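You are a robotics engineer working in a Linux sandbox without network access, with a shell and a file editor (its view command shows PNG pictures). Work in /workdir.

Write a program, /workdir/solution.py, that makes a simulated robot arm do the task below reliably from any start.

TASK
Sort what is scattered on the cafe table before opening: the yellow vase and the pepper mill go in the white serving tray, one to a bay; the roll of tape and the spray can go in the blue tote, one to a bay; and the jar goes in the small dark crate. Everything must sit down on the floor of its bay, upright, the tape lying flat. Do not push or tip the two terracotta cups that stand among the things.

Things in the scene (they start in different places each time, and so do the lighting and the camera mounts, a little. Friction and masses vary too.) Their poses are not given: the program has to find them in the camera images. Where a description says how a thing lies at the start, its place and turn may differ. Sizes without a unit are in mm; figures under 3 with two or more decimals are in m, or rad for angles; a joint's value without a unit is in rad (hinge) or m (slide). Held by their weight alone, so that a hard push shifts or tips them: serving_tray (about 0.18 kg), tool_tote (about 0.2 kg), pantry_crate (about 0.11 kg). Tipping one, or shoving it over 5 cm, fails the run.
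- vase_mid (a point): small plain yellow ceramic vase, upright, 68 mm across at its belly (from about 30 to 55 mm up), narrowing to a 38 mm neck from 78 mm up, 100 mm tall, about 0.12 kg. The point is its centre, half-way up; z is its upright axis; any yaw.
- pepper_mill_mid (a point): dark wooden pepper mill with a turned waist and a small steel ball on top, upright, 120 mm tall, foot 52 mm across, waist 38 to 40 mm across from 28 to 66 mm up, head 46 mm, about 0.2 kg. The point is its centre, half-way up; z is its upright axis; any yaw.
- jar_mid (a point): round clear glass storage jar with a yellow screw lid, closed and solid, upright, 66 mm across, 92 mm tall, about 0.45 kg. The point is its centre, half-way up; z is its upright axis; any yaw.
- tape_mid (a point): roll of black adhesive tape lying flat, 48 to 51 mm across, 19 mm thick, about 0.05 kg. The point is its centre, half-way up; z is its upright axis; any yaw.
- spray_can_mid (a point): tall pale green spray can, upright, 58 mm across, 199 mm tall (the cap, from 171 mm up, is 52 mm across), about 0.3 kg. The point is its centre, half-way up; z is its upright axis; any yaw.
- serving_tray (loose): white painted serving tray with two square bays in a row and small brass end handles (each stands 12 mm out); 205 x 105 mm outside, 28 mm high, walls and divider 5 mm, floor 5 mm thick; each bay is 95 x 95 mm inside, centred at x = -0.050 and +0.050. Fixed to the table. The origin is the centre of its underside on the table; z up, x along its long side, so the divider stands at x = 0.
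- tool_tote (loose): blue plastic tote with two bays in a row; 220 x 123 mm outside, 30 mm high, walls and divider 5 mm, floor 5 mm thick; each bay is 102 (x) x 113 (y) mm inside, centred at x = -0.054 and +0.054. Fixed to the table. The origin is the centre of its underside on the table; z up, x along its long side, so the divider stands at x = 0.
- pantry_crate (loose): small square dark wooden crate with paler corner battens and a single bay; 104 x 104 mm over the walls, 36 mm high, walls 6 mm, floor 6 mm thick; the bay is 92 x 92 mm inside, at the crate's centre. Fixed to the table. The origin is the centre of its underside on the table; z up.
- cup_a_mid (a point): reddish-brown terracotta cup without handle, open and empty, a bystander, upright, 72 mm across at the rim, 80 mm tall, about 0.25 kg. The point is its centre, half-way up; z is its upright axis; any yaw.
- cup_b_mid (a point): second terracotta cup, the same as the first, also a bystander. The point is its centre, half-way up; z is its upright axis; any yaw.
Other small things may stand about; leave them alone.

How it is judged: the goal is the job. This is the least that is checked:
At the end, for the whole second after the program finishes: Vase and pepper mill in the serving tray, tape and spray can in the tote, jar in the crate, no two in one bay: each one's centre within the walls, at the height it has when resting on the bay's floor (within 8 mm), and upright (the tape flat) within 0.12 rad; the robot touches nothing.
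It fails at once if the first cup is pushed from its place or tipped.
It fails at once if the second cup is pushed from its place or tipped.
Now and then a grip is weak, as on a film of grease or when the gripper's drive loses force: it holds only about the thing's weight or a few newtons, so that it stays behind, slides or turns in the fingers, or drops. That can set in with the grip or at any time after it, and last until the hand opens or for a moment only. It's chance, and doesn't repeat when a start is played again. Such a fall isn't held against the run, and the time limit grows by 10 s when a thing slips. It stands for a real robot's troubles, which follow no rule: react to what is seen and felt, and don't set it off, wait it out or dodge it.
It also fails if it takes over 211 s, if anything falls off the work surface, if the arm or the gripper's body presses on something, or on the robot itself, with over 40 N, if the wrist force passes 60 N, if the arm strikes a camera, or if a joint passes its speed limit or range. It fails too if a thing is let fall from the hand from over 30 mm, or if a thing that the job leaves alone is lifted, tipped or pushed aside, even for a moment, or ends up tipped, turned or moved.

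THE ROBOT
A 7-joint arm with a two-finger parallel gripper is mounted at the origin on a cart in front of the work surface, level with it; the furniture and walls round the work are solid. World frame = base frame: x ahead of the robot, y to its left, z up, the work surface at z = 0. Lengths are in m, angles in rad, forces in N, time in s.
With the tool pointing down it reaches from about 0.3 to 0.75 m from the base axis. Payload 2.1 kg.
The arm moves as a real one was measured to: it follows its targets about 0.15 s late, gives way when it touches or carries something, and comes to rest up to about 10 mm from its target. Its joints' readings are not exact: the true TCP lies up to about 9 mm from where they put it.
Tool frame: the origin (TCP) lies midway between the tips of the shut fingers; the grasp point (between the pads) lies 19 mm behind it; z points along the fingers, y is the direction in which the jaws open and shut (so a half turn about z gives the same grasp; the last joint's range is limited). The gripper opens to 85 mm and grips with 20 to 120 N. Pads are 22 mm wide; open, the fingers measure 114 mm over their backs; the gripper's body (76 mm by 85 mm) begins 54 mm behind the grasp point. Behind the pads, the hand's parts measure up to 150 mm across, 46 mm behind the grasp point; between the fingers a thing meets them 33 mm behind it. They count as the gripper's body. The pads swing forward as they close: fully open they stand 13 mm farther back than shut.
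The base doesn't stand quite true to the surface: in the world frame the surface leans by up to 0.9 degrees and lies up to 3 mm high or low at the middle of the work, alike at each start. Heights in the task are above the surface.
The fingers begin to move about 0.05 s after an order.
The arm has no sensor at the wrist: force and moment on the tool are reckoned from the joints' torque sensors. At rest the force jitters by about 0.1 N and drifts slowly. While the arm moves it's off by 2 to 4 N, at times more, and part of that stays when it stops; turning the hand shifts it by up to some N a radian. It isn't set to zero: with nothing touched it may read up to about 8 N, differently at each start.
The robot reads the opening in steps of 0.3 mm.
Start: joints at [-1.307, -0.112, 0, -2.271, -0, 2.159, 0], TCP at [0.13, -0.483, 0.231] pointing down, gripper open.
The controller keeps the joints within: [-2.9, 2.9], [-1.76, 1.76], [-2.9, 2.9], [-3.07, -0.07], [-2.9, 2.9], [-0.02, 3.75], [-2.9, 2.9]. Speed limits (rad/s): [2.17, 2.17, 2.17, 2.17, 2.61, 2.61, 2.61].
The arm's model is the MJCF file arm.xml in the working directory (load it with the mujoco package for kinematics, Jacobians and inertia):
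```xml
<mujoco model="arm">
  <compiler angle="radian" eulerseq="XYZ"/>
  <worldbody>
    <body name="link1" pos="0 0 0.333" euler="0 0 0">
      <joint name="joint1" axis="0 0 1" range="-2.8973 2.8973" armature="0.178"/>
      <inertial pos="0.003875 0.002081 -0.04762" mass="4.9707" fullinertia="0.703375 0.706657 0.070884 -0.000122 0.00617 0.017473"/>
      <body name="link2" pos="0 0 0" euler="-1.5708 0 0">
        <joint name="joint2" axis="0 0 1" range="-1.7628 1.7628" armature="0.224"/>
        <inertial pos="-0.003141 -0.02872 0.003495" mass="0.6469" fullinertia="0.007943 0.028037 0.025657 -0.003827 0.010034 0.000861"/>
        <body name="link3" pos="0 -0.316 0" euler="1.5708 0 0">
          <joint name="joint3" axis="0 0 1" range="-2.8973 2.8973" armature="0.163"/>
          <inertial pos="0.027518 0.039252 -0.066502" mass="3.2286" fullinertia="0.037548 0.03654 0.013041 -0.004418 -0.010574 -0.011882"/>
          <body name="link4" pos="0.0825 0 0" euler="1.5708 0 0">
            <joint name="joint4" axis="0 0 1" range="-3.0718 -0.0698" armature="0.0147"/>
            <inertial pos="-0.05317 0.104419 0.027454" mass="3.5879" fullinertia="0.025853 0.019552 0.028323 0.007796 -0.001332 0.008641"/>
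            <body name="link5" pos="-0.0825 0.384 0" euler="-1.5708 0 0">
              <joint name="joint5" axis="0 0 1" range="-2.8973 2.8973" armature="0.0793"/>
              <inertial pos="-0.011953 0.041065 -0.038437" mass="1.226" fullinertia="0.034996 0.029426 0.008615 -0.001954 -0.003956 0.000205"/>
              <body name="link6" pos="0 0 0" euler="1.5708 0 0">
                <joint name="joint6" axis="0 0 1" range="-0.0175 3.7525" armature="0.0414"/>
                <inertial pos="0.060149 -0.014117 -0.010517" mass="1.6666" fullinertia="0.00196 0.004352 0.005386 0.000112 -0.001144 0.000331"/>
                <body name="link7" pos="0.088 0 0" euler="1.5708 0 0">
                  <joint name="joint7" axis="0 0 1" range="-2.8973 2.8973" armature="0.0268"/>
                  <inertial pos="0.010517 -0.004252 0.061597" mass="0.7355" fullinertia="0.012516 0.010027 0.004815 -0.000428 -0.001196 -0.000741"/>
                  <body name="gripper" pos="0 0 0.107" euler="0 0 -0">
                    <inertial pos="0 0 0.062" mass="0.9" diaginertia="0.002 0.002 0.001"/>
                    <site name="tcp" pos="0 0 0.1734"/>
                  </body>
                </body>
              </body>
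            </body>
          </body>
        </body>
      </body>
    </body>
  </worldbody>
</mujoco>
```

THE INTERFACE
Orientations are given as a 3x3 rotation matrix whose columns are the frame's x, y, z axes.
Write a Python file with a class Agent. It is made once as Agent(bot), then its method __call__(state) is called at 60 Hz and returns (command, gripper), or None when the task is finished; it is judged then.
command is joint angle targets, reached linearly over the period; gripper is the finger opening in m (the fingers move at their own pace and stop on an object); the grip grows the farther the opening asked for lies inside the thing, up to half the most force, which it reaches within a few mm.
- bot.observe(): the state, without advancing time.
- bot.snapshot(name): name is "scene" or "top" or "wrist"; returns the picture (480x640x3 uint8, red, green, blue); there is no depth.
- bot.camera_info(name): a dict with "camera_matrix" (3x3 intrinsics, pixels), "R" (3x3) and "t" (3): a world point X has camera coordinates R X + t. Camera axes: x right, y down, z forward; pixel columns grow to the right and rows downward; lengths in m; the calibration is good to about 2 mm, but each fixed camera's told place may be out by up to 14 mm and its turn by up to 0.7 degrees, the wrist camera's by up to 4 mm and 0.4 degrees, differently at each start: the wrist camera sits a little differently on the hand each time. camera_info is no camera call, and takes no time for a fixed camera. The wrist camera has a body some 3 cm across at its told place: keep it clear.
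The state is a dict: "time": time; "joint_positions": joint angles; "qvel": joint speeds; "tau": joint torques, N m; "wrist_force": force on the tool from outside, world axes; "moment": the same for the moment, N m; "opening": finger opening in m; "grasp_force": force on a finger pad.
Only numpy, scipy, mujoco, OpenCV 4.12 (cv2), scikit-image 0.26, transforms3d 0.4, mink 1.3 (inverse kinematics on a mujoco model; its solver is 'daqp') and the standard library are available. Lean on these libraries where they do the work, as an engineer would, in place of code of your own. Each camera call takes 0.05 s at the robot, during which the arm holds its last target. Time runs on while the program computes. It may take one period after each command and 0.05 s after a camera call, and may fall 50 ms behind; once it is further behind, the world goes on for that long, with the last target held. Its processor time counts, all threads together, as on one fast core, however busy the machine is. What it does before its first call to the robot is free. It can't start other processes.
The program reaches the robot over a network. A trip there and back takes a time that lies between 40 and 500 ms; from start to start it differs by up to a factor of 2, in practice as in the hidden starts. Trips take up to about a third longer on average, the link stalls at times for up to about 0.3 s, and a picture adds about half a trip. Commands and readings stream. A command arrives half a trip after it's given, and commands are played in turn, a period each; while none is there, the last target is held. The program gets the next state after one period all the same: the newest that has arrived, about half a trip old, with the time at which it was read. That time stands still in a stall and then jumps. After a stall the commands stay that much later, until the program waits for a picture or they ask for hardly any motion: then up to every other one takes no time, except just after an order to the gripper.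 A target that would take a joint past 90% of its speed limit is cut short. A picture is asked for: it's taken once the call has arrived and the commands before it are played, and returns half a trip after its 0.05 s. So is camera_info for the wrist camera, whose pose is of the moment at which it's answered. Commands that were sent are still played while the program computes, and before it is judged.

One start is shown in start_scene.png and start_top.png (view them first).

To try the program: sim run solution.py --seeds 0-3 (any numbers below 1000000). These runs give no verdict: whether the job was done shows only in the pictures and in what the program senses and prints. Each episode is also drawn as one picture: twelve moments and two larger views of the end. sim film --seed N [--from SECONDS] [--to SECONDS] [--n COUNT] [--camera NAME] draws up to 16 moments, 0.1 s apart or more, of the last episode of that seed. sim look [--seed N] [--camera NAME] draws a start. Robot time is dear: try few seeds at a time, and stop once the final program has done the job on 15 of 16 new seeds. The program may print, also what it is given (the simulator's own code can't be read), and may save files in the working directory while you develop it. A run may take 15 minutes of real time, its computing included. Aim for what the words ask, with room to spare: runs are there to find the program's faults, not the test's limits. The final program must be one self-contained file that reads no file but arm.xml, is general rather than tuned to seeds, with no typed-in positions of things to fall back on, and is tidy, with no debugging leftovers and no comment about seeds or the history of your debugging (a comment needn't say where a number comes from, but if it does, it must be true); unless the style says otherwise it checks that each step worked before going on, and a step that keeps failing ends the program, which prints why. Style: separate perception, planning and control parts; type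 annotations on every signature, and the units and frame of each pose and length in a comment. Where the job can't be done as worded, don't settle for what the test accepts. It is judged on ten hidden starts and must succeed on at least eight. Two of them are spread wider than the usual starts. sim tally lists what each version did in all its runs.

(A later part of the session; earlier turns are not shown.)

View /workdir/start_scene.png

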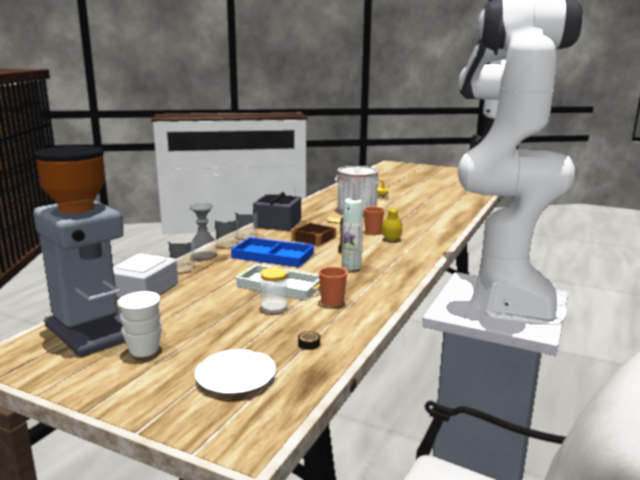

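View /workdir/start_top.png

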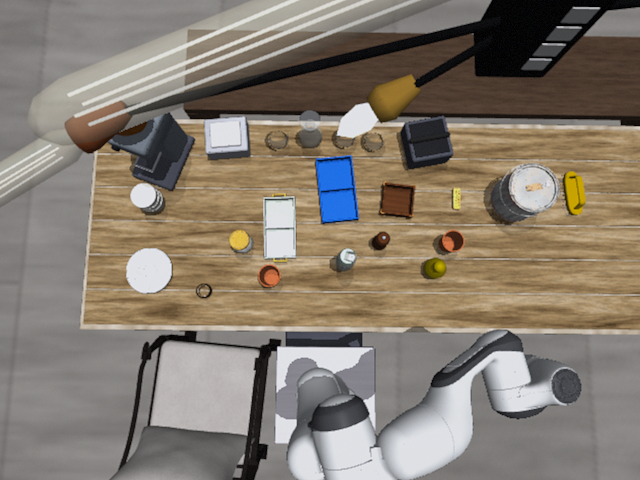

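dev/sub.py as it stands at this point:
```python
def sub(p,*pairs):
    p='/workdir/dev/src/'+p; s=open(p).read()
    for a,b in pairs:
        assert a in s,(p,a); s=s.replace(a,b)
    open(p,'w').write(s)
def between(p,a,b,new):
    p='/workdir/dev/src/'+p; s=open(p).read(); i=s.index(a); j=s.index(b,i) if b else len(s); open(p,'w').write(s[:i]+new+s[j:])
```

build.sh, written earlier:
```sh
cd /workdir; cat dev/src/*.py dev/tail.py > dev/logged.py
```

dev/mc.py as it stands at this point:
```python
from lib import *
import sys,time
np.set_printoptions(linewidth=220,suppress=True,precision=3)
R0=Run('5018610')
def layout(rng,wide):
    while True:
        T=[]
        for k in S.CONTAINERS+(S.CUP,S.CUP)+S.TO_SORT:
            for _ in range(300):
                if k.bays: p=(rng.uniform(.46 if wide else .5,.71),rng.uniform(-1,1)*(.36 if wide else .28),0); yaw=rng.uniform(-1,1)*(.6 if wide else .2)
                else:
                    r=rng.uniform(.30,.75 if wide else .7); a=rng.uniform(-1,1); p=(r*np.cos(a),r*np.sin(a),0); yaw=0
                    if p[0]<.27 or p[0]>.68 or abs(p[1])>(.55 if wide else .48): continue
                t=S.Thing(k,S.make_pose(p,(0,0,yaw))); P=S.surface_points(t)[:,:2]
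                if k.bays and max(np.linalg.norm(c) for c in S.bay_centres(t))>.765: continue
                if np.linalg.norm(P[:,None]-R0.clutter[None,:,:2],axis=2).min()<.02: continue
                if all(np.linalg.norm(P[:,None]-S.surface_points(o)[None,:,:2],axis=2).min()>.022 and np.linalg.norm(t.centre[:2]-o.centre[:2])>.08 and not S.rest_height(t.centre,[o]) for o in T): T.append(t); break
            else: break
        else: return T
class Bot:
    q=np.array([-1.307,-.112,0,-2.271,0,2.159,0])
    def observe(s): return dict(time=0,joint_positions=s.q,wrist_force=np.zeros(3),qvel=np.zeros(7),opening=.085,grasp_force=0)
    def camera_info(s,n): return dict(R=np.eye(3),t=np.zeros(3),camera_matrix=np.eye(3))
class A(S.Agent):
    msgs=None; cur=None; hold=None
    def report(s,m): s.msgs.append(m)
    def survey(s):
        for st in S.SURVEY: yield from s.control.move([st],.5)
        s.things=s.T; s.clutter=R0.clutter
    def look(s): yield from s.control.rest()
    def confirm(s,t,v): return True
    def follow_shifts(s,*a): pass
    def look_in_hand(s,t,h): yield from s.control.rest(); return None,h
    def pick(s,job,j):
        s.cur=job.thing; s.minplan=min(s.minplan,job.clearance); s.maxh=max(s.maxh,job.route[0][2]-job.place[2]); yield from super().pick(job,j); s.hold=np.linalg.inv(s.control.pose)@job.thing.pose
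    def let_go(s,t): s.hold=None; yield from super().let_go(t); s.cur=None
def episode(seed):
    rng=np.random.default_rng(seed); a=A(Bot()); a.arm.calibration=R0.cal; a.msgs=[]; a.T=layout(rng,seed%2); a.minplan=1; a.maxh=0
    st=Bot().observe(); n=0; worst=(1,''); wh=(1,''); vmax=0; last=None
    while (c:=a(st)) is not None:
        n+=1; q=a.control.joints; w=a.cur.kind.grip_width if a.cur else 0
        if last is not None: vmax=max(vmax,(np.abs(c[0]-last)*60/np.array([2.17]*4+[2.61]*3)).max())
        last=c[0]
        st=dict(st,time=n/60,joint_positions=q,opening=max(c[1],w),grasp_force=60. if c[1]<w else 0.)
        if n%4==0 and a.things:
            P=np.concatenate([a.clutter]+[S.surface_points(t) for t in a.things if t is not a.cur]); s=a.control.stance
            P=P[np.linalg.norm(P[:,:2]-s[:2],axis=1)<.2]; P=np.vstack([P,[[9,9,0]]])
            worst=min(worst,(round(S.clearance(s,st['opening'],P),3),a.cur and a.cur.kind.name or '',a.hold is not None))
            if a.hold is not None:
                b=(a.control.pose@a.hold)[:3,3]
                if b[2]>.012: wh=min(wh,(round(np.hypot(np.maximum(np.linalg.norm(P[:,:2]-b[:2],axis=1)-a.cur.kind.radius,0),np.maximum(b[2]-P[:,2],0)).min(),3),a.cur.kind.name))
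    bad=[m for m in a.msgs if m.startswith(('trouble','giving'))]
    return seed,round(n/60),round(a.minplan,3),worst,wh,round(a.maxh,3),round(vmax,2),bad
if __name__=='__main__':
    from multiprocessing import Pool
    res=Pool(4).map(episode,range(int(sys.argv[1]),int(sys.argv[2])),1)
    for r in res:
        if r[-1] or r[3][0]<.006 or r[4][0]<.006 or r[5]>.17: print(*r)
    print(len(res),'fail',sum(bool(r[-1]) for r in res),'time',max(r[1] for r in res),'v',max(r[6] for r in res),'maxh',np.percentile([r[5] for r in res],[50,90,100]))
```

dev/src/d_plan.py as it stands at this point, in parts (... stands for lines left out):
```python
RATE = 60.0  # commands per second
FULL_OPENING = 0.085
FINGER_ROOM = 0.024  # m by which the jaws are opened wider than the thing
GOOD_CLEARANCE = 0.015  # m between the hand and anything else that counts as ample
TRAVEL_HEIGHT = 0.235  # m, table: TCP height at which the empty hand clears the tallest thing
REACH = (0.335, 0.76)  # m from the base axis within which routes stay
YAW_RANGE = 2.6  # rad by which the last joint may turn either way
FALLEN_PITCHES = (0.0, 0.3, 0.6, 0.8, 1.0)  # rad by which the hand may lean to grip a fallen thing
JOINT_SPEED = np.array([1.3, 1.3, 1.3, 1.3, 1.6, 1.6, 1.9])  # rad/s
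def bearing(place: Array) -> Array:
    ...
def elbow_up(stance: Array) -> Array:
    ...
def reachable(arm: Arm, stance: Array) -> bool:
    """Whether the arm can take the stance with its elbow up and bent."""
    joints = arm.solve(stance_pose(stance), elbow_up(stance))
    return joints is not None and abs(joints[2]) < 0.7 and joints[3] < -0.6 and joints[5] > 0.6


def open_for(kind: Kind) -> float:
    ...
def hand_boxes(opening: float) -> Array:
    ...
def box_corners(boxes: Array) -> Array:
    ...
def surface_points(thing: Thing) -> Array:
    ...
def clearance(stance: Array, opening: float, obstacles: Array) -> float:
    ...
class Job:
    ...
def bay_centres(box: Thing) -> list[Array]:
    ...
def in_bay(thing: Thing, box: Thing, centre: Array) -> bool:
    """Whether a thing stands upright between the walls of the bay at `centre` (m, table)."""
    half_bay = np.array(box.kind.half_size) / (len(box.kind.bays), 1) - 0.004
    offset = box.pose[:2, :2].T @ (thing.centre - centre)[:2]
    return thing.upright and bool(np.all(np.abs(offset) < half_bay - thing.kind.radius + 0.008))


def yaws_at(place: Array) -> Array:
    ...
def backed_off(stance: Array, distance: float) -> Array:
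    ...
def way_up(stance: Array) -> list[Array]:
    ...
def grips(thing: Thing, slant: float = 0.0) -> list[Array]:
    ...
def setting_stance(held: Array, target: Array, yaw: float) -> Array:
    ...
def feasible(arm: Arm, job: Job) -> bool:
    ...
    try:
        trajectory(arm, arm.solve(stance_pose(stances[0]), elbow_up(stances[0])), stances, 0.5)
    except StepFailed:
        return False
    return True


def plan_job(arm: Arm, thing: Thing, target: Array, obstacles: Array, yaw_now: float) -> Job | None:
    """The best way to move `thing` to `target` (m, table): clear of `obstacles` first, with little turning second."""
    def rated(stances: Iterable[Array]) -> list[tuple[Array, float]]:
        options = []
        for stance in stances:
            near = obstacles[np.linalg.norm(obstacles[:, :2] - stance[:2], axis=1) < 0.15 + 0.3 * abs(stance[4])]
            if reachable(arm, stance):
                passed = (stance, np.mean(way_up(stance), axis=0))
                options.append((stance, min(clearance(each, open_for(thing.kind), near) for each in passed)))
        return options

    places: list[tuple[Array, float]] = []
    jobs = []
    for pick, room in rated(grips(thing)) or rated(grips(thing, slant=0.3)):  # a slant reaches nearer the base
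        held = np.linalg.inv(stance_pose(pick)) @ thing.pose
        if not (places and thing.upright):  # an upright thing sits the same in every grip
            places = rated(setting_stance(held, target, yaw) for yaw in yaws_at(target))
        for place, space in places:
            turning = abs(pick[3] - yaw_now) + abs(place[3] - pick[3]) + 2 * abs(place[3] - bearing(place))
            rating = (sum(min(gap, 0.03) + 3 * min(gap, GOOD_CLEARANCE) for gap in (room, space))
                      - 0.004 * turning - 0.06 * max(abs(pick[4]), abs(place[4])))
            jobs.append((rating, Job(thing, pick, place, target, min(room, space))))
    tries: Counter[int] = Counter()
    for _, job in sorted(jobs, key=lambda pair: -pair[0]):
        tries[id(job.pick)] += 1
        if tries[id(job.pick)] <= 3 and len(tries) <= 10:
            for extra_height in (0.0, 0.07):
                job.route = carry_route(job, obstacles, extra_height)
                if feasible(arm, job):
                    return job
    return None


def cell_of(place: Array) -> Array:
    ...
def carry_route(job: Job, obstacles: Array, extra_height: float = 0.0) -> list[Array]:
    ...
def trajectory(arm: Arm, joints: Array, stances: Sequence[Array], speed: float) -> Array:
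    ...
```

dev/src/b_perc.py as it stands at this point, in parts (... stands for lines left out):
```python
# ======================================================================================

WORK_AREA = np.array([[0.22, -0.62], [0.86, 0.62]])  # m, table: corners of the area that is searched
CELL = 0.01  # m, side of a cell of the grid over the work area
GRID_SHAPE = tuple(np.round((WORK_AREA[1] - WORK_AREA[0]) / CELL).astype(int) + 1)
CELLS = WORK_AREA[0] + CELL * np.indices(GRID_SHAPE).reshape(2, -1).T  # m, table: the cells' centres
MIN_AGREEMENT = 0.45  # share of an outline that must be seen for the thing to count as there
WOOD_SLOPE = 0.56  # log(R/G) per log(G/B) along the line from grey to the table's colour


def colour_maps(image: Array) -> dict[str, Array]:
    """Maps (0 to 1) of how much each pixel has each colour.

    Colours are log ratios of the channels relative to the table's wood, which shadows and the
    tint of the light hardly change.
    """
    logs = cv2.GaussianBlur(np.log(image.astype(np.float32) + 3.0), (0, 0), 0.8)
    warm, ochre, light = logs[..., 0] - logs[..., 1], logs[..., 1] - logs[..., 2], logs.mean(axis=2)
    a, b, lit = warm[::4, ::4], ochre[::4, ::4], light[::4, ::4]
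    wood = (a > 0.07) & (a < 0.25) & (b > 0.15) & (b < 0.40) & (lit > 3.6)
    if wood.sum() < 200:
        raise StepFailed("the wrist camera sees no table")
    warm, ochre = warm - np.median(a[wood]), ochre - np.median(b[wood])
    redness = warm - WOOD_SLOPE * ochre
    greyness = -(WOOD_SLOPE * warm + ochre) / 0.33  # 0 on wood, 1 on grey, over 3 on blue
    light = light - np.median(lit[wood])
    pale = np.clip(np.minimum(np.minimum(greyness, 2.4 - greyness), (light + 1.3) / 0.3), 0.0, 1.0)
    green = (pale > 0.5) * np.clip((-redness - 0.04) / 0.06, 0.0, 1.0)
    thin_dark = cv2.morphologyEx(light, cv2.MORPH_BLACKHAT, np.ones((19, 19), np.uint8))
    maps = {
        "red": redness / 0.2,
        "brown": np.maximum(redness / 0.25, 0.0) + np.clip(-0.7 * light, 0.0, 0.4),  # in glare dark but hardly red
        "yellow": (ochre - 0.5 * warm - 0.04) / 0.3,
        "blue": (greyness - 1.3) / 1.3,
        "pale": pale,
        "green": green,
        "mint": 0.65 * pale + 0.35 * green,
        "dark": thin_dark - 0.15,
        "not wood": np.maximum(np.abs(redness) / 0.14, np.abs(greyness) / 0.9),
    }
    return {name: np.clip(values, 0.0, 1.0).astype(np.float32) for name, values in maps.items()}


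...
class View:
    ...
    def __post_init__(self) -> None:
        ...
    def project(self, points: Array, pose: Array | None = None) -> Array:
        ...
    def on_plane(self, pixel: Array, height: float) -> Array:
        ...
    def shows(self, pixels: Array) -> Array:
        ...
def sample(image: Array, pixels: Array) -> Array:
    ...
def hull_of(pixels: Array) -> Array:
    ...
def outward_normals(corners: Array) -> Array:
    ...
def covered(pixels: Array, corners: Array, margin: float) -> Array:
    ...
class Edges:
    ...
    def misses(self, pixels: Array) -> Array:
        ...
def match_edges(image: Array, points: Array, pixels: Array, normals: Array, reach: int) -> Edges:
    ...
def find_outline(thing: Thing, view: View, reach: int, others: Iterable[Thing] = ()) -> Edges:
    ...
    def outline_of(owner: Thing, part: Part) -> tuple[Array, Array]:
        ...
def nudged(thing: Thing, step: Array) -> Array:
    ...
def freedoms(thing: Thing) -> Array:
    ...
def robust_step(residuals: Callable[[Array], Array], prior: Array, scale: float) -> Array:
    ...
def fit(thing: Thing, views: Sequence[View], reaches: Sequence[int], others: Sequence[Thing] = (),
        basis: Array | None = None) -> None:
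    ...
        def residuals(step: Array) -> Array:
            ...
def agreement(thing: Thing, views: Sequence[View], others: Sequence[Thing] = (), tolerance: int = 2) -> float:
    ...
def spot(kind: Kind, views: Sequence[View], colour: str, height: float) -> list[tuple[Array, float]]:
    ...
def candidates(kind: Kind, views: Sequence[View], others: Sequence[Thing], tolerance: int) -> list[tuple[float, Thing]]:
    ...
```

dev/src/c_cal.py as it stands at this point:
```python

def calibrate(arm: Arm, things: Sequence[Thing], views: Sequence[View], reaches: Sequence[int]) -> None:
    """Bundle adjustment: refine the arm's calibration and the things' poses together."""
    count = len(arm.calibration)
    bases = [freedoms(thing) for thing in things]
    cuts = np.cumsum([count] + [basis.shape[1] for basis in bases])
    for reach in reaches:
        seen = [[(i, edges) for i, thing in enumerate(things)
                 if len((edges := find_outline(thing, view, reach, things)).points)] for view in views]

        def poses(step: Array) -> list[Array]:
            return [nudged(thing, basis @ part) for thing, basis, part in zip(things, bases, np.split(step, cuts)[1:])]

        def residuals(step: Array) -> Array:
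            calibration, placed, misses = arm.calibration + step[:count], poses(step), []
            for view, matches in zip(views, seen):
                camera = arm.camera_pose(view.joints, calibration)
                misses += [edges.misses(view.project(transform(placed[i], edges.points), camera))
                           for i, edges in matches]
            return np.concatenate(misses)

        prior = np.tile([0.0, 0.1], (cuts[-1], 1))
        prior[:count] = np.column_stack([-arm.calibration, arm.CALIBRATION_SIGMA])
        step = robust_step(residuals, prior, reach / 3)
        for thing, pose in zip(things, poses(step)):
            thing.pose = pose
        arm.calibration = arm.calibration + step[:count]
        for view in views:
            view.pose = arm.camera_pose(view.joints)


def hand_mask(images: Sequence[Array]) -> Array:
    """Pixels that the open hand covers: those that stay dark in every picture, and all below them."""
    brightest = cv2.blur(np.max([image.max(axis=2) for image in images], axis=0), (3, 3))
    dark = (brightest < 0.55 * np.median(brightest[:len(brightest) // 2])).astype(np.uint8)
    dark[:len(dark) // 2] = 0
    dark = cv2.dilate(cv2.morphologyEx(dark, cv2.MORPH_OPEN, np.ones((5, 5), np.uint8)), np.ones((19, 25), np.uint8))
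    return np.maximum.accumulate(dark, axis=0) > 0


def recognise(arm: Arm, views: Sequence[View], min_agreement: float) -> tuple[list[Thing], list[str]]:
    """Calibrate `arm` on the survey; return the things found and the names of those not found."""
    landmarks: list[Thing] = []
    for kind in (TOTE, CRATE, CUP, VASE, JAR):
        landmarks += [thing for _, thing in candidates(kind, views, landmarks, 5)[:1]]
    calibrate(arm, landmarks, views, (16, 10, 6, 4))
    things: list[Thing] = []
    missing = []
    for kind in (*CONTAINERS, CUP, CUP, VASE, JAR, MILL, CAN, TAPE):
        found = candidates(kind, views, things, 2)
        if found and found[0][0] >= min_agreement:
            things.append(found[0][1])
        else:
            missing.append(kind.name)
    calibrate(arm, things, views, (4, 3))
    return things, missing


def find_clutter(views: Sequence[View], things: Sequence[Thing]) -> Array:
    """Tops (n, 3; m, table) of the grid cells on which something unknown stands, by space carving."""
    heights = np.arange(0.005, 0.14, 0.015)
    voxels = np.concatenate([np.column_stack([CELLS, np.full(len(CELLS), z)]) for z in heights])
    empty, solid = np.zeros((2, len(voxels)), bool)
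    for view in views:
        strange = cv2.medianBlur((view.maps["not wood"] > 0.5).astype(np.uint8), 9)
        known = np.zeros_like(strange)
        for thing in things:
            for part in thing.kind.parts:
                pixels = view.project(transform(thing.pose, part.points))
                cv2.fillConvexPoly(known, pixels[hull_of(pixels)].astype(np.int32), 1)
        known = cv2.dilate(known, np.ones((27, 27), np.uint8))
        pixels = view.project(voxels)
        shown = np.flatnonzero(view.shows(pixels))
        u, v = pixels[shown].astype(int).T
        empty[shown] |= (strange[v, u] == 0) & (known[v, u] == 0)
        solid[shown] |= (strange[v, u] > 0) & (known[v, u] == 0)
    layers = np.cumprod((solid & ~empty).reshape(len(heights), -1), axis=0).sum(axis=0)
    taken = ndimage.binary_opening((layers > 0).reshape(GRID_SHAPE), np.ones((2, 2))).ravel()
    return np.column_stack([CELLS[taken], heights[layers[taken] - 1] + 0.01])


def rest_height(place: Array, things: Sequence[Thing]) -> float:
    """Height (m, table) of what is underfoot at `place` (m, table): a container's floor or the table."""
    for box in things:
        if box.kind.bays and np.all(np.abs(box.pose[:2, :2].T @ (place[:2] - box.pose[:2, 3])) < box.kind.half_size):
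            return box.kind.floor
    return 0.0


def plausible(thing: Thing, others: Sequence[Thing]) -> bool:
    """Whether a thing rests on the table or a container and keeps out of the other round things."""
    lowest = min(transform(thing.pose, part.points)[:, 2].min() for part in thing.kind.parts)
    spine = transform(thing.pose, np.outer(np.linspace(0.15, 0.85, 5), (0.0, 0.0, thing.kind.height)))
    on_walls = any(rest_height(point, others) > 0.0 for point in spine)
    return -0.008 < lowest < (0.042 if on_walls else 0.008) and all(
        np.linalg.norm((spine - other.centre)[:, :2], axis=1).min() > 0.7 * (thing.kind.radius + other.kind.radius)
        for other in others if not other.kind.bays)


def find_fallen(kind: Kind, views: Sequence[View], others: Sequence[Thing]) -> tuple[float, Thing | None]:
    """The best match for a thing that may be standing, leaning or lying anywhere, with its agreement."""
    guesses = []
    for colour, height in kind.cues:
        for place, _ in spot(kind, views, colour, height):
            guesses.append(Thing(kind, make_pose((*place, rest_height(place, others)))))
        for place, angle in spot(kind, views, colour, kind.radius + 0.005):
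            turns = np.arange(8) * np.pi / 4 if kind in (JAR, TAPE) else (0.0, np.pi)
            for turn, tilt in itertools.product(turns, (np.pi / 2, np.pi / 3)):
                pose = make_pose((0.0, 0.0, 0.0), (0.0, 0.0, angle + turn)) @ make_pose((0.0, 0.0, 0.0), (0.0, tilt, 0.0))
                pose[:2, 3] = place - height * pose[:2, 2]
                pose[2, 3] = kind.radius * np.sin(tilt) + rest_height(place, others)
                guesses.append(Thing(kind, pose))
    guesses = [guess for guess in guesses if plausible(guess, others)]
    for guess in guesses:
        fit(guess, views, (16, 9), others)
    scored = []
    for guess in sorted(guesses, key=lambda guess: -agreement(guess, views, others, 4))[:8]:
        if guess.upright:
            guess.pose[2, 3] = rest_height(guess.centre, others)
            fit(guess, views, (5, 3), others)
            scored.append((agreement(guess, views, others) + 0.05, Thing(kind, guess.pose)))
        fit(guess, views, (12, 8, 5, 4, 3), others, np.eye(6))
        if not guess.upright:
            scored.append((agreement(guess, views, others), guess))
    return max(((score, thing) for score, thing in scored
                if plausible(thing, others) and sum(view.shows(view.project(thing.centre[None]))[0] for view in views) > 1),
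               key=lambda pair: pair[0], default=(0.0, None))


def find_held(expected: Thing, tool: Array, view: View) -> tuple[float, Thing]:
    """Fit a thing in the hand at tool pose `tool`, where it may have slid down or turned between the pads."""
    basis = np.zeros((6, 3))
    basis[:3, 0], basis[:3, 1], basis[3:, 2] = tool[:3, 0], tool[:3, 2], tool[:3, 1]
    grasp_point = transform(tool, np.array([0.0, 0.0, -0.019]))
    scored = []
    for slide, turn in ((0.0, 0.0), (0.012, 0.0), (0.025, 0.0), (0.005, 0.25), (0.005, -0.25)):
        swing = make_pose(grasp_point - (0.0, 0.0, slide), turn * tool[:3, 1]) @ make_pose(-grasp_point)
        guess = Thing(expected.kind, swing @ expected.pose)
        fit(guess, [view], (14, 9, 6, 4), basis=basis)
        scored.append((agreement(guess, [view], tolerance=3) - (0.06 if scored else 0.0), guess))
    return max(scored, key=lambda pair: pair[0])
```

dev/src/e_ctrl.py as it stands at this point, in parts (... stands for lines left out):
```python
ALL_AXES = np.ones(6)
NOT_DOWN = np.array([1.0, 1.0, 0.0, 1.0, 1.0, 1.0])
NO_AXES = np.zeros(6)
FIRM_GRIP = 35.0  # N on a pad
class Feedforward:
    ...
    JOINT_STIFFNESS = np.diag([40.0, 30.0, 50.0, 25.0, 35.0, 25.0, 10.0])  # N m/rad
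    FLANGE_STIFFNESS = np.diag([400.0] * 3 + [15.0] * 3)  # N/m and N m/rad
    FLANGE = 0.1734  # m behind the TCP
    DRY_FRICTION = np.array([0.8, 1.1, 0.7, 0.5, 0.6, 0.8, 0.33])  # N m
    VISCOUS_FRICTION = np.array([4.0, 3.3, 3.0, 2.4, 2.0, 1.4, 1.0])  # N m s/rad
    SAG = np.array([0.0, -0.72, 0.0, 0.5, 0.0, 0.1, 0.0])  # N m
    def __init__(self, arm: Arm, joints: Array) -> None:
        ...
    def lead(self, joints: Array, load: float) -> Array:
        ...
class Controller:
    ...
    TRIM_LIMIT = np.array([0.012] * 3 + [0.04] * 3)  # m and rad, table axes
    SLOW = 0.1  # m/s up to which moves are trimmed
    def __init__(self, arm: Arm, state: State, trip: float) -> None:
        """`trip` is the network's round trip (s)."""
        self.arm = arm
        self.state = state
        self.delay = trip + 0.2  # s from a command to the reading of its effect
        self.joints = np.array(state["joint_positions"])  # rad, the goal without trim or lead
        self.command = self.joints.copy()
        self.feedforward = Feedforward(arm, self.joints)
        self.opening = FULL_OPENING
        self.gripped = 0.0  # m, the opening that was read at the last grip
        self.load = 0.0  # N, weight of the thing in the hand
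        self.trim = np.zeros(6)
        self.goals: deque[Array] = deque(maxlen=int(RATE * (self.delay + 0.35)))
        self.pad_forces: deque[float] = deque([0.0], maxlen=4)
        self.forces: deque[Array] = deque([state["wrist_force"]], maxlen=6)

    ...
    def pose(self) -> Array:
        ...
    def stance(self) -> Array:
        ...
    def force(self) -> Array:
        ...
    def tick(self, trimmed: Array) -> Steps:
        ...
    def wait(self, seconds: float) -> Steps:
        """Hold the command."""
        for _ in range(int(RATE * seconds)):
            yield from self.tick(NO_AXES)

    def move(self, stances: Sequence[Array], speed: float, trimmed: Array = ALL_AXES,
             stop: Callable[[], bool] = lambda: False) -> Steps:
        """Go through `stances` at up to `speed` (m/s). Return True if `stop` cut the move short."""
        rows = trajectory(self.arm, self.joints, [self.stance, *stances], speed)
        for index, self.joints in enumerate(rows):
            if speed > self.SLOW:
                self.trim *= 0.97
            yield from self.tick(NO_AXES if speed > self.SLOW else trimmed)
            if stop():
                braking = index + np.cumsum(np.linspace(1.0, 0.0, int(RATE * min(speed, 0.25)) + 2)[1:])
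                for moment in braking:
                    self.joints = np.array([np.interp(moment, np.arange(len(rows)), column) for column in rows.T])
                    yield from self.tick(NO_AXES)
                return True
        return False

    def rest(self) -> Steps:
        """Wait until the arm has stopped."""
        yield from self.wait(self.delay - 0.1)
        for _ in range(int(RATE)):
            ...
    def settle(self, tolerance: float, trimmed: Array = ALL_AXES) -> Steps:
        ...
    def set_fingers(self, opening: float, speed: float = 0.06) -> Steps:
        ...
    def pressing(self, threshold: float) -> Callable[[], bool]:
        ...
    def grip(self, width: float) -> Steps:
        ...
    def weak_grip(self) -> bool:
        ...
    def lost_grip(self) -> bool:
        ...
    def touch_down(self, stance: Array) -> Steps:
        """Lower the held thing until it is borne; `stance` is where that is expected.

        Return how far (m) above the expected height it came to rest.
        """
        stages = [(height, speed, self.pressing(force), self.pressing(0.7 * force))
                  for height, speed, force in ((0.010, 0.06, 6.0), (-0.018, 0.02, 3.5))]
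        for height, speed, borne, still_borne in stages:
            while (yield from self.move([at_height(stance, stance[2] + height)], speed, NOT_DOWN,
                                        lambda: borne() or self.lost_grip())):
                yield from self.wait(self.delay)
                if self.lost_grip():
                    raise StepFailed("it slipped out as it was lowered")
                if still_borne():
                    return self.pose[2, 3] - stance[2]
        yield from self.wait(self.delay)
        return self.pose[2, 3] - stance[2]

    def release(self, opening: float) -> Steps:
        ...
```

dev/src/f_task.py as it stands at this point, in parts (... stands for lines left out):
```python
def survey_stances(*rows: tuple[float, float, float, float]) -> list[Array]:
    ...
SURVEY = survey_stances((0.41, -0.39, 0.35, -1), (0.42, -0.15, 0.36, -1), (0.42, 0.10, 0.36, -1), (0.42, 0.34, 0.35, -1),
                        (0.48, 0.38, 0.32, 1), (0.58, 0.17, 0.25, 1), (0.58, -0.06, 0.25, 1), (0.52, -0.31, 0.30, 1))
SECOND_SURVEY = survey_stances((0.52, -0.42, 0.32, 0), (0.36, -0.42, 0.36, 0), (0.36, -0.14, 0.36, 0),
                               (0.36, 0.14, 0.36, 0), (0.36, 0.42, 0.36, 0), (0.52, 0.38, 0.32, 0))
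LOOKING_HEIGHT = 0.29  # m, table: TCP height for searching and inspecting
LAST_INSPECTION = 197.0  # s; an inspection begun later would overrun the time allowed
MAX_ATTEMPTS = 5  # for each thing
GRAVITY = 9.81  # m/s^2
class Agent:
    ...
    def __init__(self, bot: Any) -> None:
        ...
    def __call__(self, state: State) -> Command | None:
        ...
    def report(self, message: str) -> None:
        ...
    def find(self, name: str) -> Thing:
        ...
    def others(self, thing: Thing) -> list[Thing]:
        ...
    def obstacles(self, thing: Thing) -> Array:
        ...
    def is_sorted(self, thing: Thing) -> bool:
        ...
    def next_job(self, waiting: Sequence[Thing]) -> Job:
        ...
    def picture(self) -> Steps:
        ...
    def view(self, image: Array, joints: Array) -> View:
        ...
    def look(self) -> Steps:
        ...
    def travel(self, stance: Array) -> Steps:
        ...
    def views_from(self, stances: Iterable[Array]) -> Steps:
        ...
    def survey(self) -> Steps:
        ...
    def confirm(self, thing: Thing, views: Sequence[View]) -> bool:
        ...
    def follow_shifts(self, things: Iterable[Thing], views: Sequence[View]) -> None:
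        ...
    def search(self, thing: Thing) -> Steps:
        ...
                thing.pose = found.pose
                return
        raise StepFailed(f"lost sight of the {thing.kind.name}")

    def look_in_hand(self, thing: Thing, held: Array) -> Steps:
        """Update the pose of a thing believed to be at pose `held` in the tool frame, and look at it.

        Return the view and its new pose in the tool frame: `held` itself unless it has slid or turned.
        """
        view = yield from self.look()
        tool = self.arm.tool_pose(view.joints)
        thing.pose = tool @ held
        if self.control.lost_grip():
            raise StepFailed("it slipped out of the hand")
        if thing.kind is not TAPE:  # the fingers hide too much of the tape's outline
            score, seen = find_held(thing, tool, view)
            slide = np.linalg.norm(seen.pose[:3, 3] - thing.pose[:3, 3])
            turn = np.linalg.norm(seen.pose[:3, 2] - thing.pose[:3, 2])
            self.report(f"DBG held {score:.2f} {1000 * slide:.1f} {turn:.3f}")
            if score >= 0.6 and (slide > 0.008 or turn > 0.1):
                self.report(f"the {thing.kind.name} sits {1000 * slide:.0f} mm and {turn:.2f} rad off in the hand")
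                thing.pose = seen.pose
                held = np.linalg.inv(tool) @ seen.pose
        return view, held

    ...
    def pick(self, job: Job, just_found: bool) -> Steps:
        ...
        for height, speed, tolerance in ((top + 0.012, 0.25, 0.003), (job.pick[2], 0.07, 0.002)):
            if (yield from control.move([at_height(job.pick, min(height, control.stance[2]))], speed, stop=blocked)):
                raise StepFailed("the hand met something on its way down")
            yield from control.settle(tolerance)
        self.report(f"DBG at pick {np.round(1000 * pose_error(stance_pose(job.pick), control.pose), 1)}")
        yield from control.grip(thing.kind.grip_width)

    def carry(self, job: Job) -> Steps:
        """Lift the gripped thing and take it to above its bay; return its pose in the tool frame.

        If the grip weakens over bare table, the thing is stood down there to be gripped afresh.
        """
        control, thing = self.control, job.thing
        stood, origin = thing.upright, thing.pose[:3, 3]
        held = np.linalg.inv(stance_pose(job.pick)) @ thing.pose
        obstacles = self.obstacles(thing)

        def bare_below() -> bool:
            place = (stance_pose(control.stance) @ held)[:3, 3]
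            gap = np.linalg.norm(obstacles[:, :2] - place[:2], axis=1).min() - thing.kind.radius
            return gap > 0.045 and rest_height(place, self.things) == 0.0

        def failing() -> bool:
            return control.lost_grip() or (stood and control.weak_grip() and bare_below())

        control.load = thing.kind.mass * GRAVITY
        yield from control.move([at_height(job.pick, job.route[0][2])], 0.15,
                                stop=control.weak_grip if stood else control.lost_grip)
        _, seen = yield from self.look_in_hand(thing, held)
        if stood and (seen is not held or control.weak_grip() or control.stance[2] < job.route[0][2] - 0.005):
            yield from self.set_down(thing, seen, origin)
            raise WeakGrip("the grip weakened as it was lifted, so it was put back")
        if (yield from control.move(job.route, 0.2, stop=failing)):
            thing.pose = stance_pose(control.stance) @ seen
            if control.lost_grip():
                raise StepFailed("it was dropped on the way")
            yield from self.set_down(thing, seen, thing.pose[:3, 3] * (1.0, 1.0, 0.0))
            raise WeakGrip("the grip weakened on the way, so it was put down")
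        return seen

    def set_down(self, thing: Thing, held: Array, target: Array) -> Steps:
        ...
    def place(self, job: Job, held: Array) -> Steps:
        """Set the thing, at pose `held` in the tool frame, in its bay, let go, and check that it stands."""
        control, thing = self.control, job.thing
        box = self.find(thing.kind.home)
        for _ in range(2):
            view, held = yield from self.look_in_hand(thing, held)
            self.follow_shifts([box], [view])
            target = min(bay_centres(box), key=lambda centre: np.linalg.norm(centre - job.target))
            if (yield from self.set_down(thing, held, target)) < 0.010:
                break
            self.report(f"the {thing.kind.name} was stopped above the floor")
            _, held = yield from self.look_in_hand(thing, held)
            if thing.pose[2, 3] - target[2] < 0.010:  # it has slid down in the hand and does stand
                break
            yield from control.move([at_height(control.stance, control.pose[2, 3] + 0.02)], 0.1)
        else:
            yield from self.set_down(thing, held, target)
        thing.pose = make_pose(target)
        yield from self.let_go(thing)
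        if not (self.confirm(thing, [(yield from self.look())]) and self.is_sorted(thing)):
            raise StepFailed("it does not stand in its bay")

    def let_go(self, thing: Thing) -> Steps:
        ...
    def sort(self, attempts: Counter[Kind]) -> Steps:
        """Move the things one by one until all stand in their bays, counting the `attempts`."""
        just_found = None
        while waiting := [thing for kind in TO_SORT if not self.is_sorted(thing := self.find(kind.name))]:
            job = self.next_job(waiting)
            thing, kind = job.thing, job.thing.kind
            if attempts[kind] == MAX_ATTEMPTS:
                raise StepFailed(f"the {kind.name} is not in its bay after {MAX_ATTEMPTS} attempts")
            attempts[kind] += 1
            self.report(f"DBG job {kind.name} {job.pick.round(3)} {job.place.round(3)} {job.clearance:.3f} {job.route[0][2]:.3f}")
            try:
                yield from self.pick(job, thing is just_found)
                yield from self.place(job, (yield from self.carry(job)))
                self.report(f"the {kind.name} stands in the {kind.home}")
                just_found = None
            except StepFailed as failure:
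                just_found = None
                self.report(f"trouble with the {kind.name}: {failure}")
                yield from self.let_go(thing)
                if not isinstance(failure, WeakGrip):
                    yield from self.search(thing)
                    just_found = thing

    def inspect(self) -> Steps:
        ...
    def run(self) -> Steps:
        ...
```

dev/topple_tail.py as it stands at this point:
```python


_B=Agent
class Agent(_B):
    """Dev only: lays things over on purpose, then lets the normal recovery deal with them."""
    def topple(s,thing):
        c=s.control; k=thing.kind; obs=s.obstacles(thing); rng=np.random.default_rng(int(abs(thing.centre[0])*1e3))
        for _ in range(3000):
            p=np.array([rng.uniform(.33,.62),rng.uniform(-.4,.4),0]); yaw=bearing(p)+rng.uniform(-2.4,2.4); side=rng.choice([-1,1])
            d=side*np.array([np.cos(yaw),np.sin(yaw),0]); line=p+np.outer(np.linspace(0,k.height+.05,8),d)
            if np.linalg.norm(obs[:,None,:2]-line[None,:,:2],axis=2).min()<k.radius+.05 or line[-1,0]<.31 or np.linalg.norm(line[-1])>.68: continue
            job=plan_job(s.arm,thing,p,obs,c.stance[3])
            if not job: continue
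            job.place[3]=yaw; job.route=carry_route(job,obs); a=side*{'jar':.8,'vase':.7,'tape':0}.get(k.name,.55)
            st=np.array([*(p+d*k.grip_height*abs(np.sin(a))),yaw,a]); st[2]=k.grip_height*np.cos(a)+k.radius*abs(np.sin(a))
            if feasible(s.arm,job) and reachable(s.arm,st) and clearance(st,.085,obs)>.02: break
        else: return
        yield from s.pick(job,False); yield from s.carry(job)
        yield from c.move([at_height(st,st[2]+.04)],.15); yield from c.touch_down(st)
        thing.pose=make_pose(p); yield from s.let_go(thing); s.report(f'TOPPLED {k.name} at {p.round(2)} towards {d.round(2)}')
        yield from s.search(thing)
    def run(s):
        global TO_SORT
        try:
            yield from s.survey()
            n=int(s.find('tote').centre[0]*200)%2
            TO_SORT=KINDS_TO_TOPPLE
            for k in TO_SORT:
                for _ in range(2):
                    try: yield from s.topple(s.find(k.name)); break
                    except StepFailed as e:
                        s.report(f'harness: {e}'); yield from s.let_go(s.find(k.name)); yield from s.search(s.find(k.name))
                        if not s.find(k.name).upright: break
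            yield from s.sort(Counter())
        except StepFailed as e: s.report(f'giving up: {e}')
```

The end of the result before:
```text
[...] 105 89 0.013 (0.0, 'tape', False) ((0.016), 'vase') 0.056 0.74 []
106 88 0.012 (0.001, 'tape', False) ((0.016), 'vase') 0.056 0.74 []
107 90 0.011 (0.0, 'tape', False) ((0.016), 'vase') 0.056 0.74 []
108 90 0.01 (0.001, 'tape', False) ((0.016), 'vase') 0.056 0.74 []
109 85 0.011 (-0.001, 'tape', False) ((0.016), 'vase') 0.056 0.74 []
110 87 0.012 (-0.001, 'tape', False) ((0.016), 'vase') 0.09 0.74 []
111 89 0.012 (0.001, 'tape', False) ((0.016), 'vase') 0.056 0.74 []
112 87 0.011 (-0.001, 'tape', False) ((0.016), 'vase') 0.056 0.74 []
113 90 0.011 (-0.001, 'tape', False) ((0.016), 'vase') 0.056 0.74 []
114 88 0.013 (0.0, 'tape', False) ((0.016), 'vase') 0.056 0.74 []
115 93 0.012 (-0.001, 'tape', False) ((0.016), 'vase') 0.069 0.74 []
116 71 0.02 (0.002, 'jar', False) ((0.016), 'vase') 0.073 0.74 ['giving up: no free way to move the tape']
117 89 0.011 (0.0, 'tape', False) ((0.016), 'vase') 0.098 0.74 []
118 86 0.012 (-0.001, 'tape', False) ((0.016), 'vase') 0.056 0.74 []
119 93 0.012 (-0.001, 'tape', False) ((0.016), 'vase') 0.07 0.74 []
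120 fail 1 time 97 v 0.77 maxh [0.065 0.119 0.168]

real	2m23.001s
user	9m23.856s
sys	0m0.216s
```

```bash
cd /workdir/dev; python - <<'EOF'
s=open('mc.py').read()
s=s.replace("        if n%4==0 and a.things:","        st['wrist_force']=np.array([0,0,10.*(a.hold is not None and (a.control.pose@a.hold)[2,3]<a.cur.pose[2,3]+.002 and a.cur.pose[2,3]>.003 and a.cur.pose[2,3]<.008)])\n        if n%4==0 and a.things and not st['wrist_force'][2]:")
open('mc.py','w').write(s)
EOF
cat > t17.py <<'EOF'
from mc import *
T=layout(np.random.default_rng(116),0); A_=S.Agent.__new__(S.Agent); A_.arm=R0.arm; A_.things=T; A_.clutter=R0.clutter
m=A_.find('tape'); obs=A_.obstacles(m); print([(t.kind.name,t.centre) for t in T])
for sl in (0,.3): print([S.reachable(R0.arm,g) and round(S.clearance(g,.074,obs),3) for g in S.grips(m,sl)])
EOF
python t17.py
```

```text
[('tote', array([0.536, 0.211, 0.015])), ('tray', array([0.7  , 0.004, 0.014])), ('crate', array([ 0.628, -0.209,  0.018])), ('cup', array([ 0.465, -0.32 ,  0.04 ])), ('cup', array([ 0.436, -0.456,  0.04 ])), ('tape', array([ 0.286, -0.098,  0.009])), ('jar', array([0.337, 0.374, 0.046])), ('vase', array([ 0.433, -0.218,  0.05 ])), ('pepper mill', array([0.38 , 0.124, 0.06 ])), ('spray can', array([0.3  , 0.042, 0.1  ]))]
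[0.035, 0.032, 0.026, 0.024, 0.023, 0.025, 0.024, 0.019, 0.02, 0.022, 0.022, 0.021, 0.023, 0.03, 0.027, 0.024, 0.024, 0.025, 0.03, 0.035, 0.035, 0.036, 0.037, 0.035, 0.035, 0.033, 0.027, 0.024, 0.023, 0.025, 0.03, 0.035, 0.039, 0.039, 0.039, 0.039, 0.035, 0.028, 0.02, 0.014, 0.011]
[0.034, 0.034, 0.034, 0.034, 0.034, 0.034, 0.034, 0.034, 0.034, 0.034, 0.034, 0.034, 0.034, 0.034, 0.034, 0.034, 0.034, 0.034, 0.034, 0.034, 0.034, 0.034, 0.034, 0.034, 0.031, 0.025, 0.016, 0.007, -0.001, -0.004, -0.005, -0.004, -0.005, -0.004, -0.005, -0.015, -0.02, -0.018, -0.02, -0.014, -0.0]
```

```bash
cd /workdir/dev; python - <<'EOF'
from sub import *
sub('d_plan.py',
('''obstacles: Array, yaw_now: float) -> Job | None:
    """The best way to move `thing` to `target` (m, table): clear of `obstacles` first, with little turning second."""''',
'''obstacles: Array, yaw_now: float, slant: float = 0.0) -> Job | None:
    """The best way to move `thing` to `target` (m, table): clear of `obstacles` first, with little turning second.

    If a vertical hand cannot reach an upright thing, a hand pitched by `slant` (rad) is tried.
    """'''),
("            if reachable(arm, stance):\n","            if reachable(arm, stance) and reachable(arm, at_height(stance, stance[2] + 0.06)):\n"),
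("rated(grips(thing)) or rated(grips(thing, slant=0.3)):  # a slant reaches nearer the base","rated(grips(thing, slant)):"),
('''                    return job
    return None
''','''                    return job
    return plan_job(arm, thing, target, obstacles, yaw_now, 0.3) if thing.upright and not slant else None
'''))
EOF
python - <<'EOF' | sed 's/np.float64//g'
from mc import *
print(episode(116))
EOF
time python mc.py 200 400 | sed 's/np.float64//g' | tail -30
```

```text
(116, 87, 0.008, (0.008, 'tape', False), ((0.016), 'vase'), (0.16), (0.74), [])
201 85 0.007 (0.008, 'tape', False) ((0.016), 'vase') 0.22 0.74 []
244 86 0.009 (0.009, 'tape', False) ((0.016), 'vase') 0.18 0.75 []
256 88 0.012 (0.012, 'tape', False) ((0.016), 'vase') 0.237 0.74 []
200 fail 0 time 90 v 0.77 maxh [0.073 0.148 0.237]

real	3m55.085s
user	15m29.517s
sys	0m0.232s
```

```bash
cd /workdir/dev; python - <<'EOF'
from sub import *
between('b_perc.py','    logs = cv2.Gaussian','    pale = np.clip','''    logs = cv2.GaussianBlur(np.log(image.astype(np.float32) + 3.0), (0, 0), 0.8)
    features = np.stack([logs[..., 0] - logs[..., 1], logs[..., 1] - logs[..., 2], logs.mean(axis=2)])
    pixels = features[:, ::4, ::4].reshape(3, -1).T
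    wood = pixels[np.all(np.abs(pixels - TYPICAL_WOOD) < (0.09, 0.125, 1.1), axis=1)]
    reference = np.median(wood, axis=0) if len(wood) > 500 else TYPICAL_WOOD
    warm, ochre, light = features - reference.astype(np.float32)[:, None, None]
    redness = warm - WOOD_SLOPE * ochre
    greyness = -(WOOD_SLOPE * warm + ochre) / 0.33  # 0 on wood, 1 on grey, over 3 on blue
''')
sub('b_perc.py',("WOOD_SLOPE = 0.56","TYPICAL_WOOD = np.array([0.155, 0.27, 4.7])  # the table's log(R/G), log(G/B) and log brightness\nWOOD_SLOPE = 0.56"))
sub('c_cal.py',
('''        if not guess.upright:
            scored.append((agreement(guess, views, others), guess))
''','''        if kind is TAPE and guess.pose[2, 2] < 0.0:  # either face may be called its top
            guess.pose = nudged(guess, np.array([0.0, 0.0, 0.0, *(np.pi * guess.pose[:3, 0])]))
        if not guess.upright or guess.pose[2, 3] > 0.02:  # fallen, or perched on a container's walls
            scored.append((agreement(guess, views, others), guess))
'''),
("            for turn, tilt in itertools.product(turns, (np.pi / 2, np.pi / 3)):","            for turn, tilt in itertools.product(turns, (np.pi / 2, np.pi / 4)):"))
sub('d_plan.py',
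('''    """Whether the arm can take the stance with its elbow up and bent."""
    joints = arm.solve(stance_pose(stance), elbow_up(stance))
    return joints is not None and abs(joints[2]) < 0.7 and joints[3] < -0.6 and joints[5] > 0.6
''','''    """Whether the arm can take the stance with its elbow up and bent, and its wrist off the base and the table."""
    joints = arm.solve(stance_pose(stance), elbow_up(stance))
    if joints is None:
        return False
    wrist = arm.data.body("link6").xpos  # m, base frame
    flange = backed_off(stance, 0.23)
    return bool(abs(joints[2]) < 0.7 and joints[3] < -0.6 and joints[5] > 0.6
                and np.hypot(*wrist[:2]) > 0.17 and wrist[2] > 0.15 and np.hypot(*flange[:2]) > 0.24)
'''),
('''"""Whether a thing stands upright between the walls of the bay at `centre` (m, table)."""''','''"""Whether a thing stands upright on the floor of the bay at `centre` (m, table)."""'''),
("    return thing.upright and bool(np.all(np.abs(offset) < half_bay - thing.kind.radius + 0.008))",
 "    return bool(thing.upright and abs(thing.pose[2, 3] - centre[2]) < 0.008\n                and np.all(np.abs(offset) < half_bay - thing.kind.radius + 0.008))"))
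sub('e_ctrl.py',
('''            yield from self.tick(NO_AXES)
        yield from self.wait(self.delay)

    def pressing''','''            yield from self.tick(NO_AXES)
        yield from self.wait(self.delay - 0.1)
        for _ in range(int(RATE)):  # readings come late when the link stalls
            if abs(self.state["opening"] - opening) < 0.002 or (opening < start and self.state["grasp_force"] > 2.0):
                break
            yield from self.tick(NO_AXES)
        yield from self.wait(0.1)

    def pressing'''),
('''                if still_borne():
                    return self.pose[2, 3] - stance[2]
        yield from self.wait(self.delay)
        return''','''                if still_borne():
                    self.load = 0.0
                    return self.pose[2, 3] - stance[2]
        yield from self.wait(self.delay)
        self.load = 0.0
        return'''),
("# N, weight of the thing in the hand","# N, weight of the thing that the hand holds aloft"))
sub('f_task.py',
('''        Return the view and its new pose in the tool frame: `held` itself unless it has slid or turned.
''','''        Return the view, its pose in the tool frame as seen, and whether it has slid or turned.
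'''),
('''                held = np.linalg.inv(tool) @ seen.pose
        return view, held
''','''                return view, np.linalg.inv(tool) @ seen.pose, True
        return view, held, False
'''),
("def carry(self, job: Job) -> Steps:","def carry(self, job: Job, fussy: bool) -> Steps:"),
('''        If the grip weakens over bare table, the thing is stood down there to be gripped afresh.
''','''        If the grip weakens over bare table, the thing is stood down there to be gripped afresh;
        if `fussy`, so is a thing that is seen to have slid in a grip that feels firm.
'''),
('''        _, seen = yield from self.look_in_hand(thing, held)
        if stood and (seen is not held or control.weak_grip() or control.stance[2] < job.route[0][2] - 0.005):
''','''        _, seen, slid = yield from self.look_in_hand(thing, held)
        if stood and (faltered or control.weak_grip() or (slid and fussy)):
'''),
('''        yield from control.move([at_height(job.pick, job.route[0][2])], 0.15,
                                stop=''','''        faltered = yield from control.move([at_height(job.pick, job.route[0][2])], 0.15,
                                           stop='''),
("view, held = yield from self.look_in_hand","view, held, _ = yield from self.look_in_hand"),
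("_, held = yield from self.look_in_hand","_, held, _ = yield from self.look_in_hand"),
('''                break
            yield from control.move([at_height(control.stance, control.pose''','''                break
            control.load = thing.kind.mass * GRAVITY
            yield from control.move([at_height(control.stance, control.pose'''),
("self.carry(job)","self.carry(job, fussy=attempts[kind] < 3)"),
('''                self.report(f"trouble with the {kind.name}: {failure}")
''','''                self.report(f"trouble with the {kind.name}: {failure}")
                if control.load and not control.lost_grip():  # never let go in mid-air
                    yield from control.touch_down(at_height(control.stance, job.place[2] - job.target[2]))
'''),
('''        just_found = None
        while waiting''','''        control, just_found = self.control, None
        while waiting'''))
s=open('topple_tail.py').read().replace("s.carry(job)","s.carry(job,False)")
open('topple_tail.py','w').write(s)
open('lean_tail.py','w').write('''

_C=Agent
class Agent(_C):
    """Dev only: lets things fall over in or on their containers."""
    def topple(s,thing):
        c=s.control; k=thing.kind; obs=s.obstacles(thing); box=s.find(k.home); p=bay_centres(box)[-1]
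        job=plan_job(s.arm,thing,p,obs,c.stance[3]); yaw=heading(box.pose); yaw-=np.pi*np.round(yaw/np.pi); d=np.array([np.cos(yaw),np.sin(yaw),0]); job.place[3]=yaw; job.route=carry_route(job,obs)
        yield from s.pick(job,False); yield from s.carry(job,False)
        if k is TAPE: st=np.array([*(p+d*.041),yaw,0]); st[2]=.031
        elif k is JAR: st=np.array([*(p+d*.03),yaw,0]); st[2]=.036+k.grip_height
        else: a=.55; st=np.array([*(p+d*k.grip_height*np.sin(a)-d*.008),yaw,a]); st[2]=.005+k.grip_height*np.cos(a)+k.radius*np.sin(a)
        yield from c.move([at_height(st,st[2]+.035)],.15); yield from c.touch_down(st)
        thing.pose=make_pose(p); yield from s.let_go(thing); s.report(f'TOPPLED {k.name} at {p.round(2)} towards {d.round(2)}')
        yield from s.search(thing)
''')
open('build.sh','a').write('''(cat dev/logged.py dev/topple_tail.py dev/lean_tail.py; echo "KINDS_TO_TOPPLE=(MILL,CAN)") > dev/lean_a.py
(cat dev/logged.py dev/topple_tail.py dev/lean_tail.py; echo "KINDS_TO_TOPPLE=(TAPE,JAR)") > dev/lean_b.py
''')
s=open('mc.py').read().replace("return None,h","return None,h,False"); open('mc.py','w').write(s)
EOF
sh build.sh; python mc.py 400 424 | sed 's/np.float64//g' | tail; cd ..; sim run dev/lean_a.py --seeds 16-17 > dev/a.txt; sim run dev/lean_b.py --seeds 18-19 > dev/b.txt; cat dev/a.txt dev/b.txt | grep -v "DBG at" | cut -c1-150
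```

```text
405 91 0.012 (0.012, 'tape', False) ((0.016), 'vase') 0.219 0.76 []
412 85 0.012 (0.012, 'tape', False) ((0.016), 'vase') 0.218 0.74 []
24 fail 0 time 91 v 0.76 maxh [0.082 0.155 0.219]
seed 16: ran (68.51 s, 4.37 s of it while the program computed)
  peaks (forces smoothed over 0.04 s; joint_speed as a share of its limit): {'wrist_N': 7.35, 'joint_speed': 0.74}
  printed:
    delay 0.35
      21.1 s  DBG confirm pepper mill 0.80 [-0.5 -0.2  0. ]
      26.7 s  DBG held 0.85 0.8 0.014
      38.4 s  TOPPLED pepper mill at [ 0.5  -0.28  0.  ] towards [ 1.   -0.04  0.  ]
      43.4 s  DBG search 0.94 [ 0.583 -0.293  0.034] [ 0.96 -0.14 -0.25]
      46.7 s  DBG confirm spray can 0.87 [ 0.2 -0.3  0. ]
      51.7 s  DBG held 0.83 0.7 0.004
      60.8 s  TOPPLED spray can at [ 0.53 -0.05  0.  ] towards [1.  0.1 0. ]
      65.6 s  DBG search 0.92 [ 0.649 -0.037  0.056] [1.   0.09 0.01]
      65.6 s  giving up: no free way to move the pepper mill or the spray can
    dev/data/run_1799225866447.pkl [0.0, 3.2, -1.0, -3.6, 18.6, -9.9, -31.8, -1.1, -10.0, -1.1, 0.4, -3.4, 0.3, 1.7, -1.1, -0.7]
seed 17: ran (61.47 s, 2.9 s of it while the program computed)
  peaks (forces smoothed over 0.04 s; joint_speed as a share of its limit): {'wrist_N': 7.99, 'joint_speed': 0.73}
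  printed:
    delay 0.35
      20.5 s  DBG confirm pepper mill 0.81 [ 0.5 -0.2  0. ]
      26.0 s  DBG held 0.88 1.2 0.015
      36.8 s  TOPPLED pepper mill at [0.56 0.21 0.  ] towards [ 1.   -0.04  0.  ]
      41.9 s  DBG search 0.94 [0.652 0.21  0.034] [ 0.97 -0.03 -0.25]
      44.4 s  DBG confirm spray can 0.87 [-0.6 -0.6  0. ]
      49.7 s  DBG held 0.72 1.2 0.005
      59.9 s  harness: the arm cannot reach [ 0.57 -0.3   0.22  0.03  0.55]
      59.9 s  giving up: the arm cannot reach [ 0.57 -0.3   0.22  0.03  0.55]
    dev/data/run_1799225857002.pkl [0.0, 3.4, -2.6, -5.5, 18.4, -9.5, -34.3, -0.9, -10.4, 0.3, 0.4, 0.7, 1.2, -0.8, -1.6, -0.9]
seed 16 drawn, picture: /workdir/pics/film_27_16.png
seed 17 drawn, picture: /workdir/pics/film_27_17.png
2 run
seed 18: ran (65.78 s, 5.38 s of it while the program computed)
  peaks (forces smoothed over 0.04 s; joint_speed as a share of its limit): {'wrist_N': 6.84, 'joint_speed': 0.73}
  printed:
    delay 0.35
      20.4 s  DBG confirm tape 0.75 [-0.1  0.4  0. ]
      34.6 s  TOPPLED tape at [ 0.62 -0.18  0.  ] towards [1.   0.02 0.  ]
      39.7 s  DBG search 0.94 [ 0.639 -0.174  0.014] [0. 0. 1.]
      43.1 s  DBG confirm jar 0.86 [-0.2 -0.1  0. ]
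      48.7 s  DBG held 0.81 1.0 0.006
      57.3 s  TOPPLED jar at [0.69 0.03 0.01] towards [1.   0.06 0.  ]
      62.3 s  the crate has shifted 11 mm
      62.3 s  DBG search 0.94 [0.677 0.03  0.054] [-0.93 -0.07  0.37]
      62.3 s  giving up: no free way to move the jar
    dev/data/run_1799225942494.pkl [-0.0, 4.8, -2.3, -5.1, 19.0, -10.1, -35.1, -1.1, -10.9, -1.2, -0.8, -3.2, 0.1, 0.3, 0.3, -0.2]
seed 19: ran (85.68 s, 5.55 s of it while the program computed)
  peaks (forces smoothed over 0.04 s; joint_speed as a share of its limit): {'wrist_N': 7.72, 'joint_speed': 0.73}
  printed:
    delay 0.4167
      21.6 s  DBG confirm tape 0.75 [-0.2 -0.4  0. ]
      36.0 s  TOPPLED tape at [ 0.48 -0.16  0.  ] towards [1.   0.01 0.  ]
      41.1 s  DBG search 0.94 [ 0.501 -0.154  0.014] [0. 0. 1.]
      43.7 s  DBG confirm jar 0.86 [-0.3 -0.1  0. ]
      49.4 s  DBG held 0.81 1.1 0.009
      56.8 s  TOPPLED jar at [0.54 0.28 0.01] towards [0.02 1.   0.  ]
      62.2 s  the crate has shifted 14 mm
      62.2 s  DBG search 0.90 [0.542 0.26  0.054] [ 0.03 -0.92  0.38]
      62.2 s  DBG job jar [ 0.542  0.246  0.051  1.608 -0.6  ] [0.536 0.261 0.063 0.453 0.579] 0.009 0.118
      72.8 s  DBG held 0.88 10.1 0.075
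      72.8 s  the jar sits 10 mm and 0.07 rad off in the hand
      76.5 s  DBG held 0.88 5.6 0.066
      80.4 s  DBG touch 1.2 [-0.8 -0.4 -1.2 -2.3  4.1  0.8]
      83.8 s  DBG confirm jar 0.87 [4.8 2.7 0. ]
      83.8 s  the jar stands in the crate
    dev/data/run_1799225966101.pkl [0.0, 4.9, -0.1, -3.7, 20.2, -11.3, -38.2, -0.5, -10.2, -2.7, 1.7, -2.0, -0.0, -3.2, 0.8, -0.4]
seed 18 drawn, picture: /workdir/pics/film_29_18.png
seed 19 drawn, picture: /workdir/pics/film_29_19.png
2 run
```

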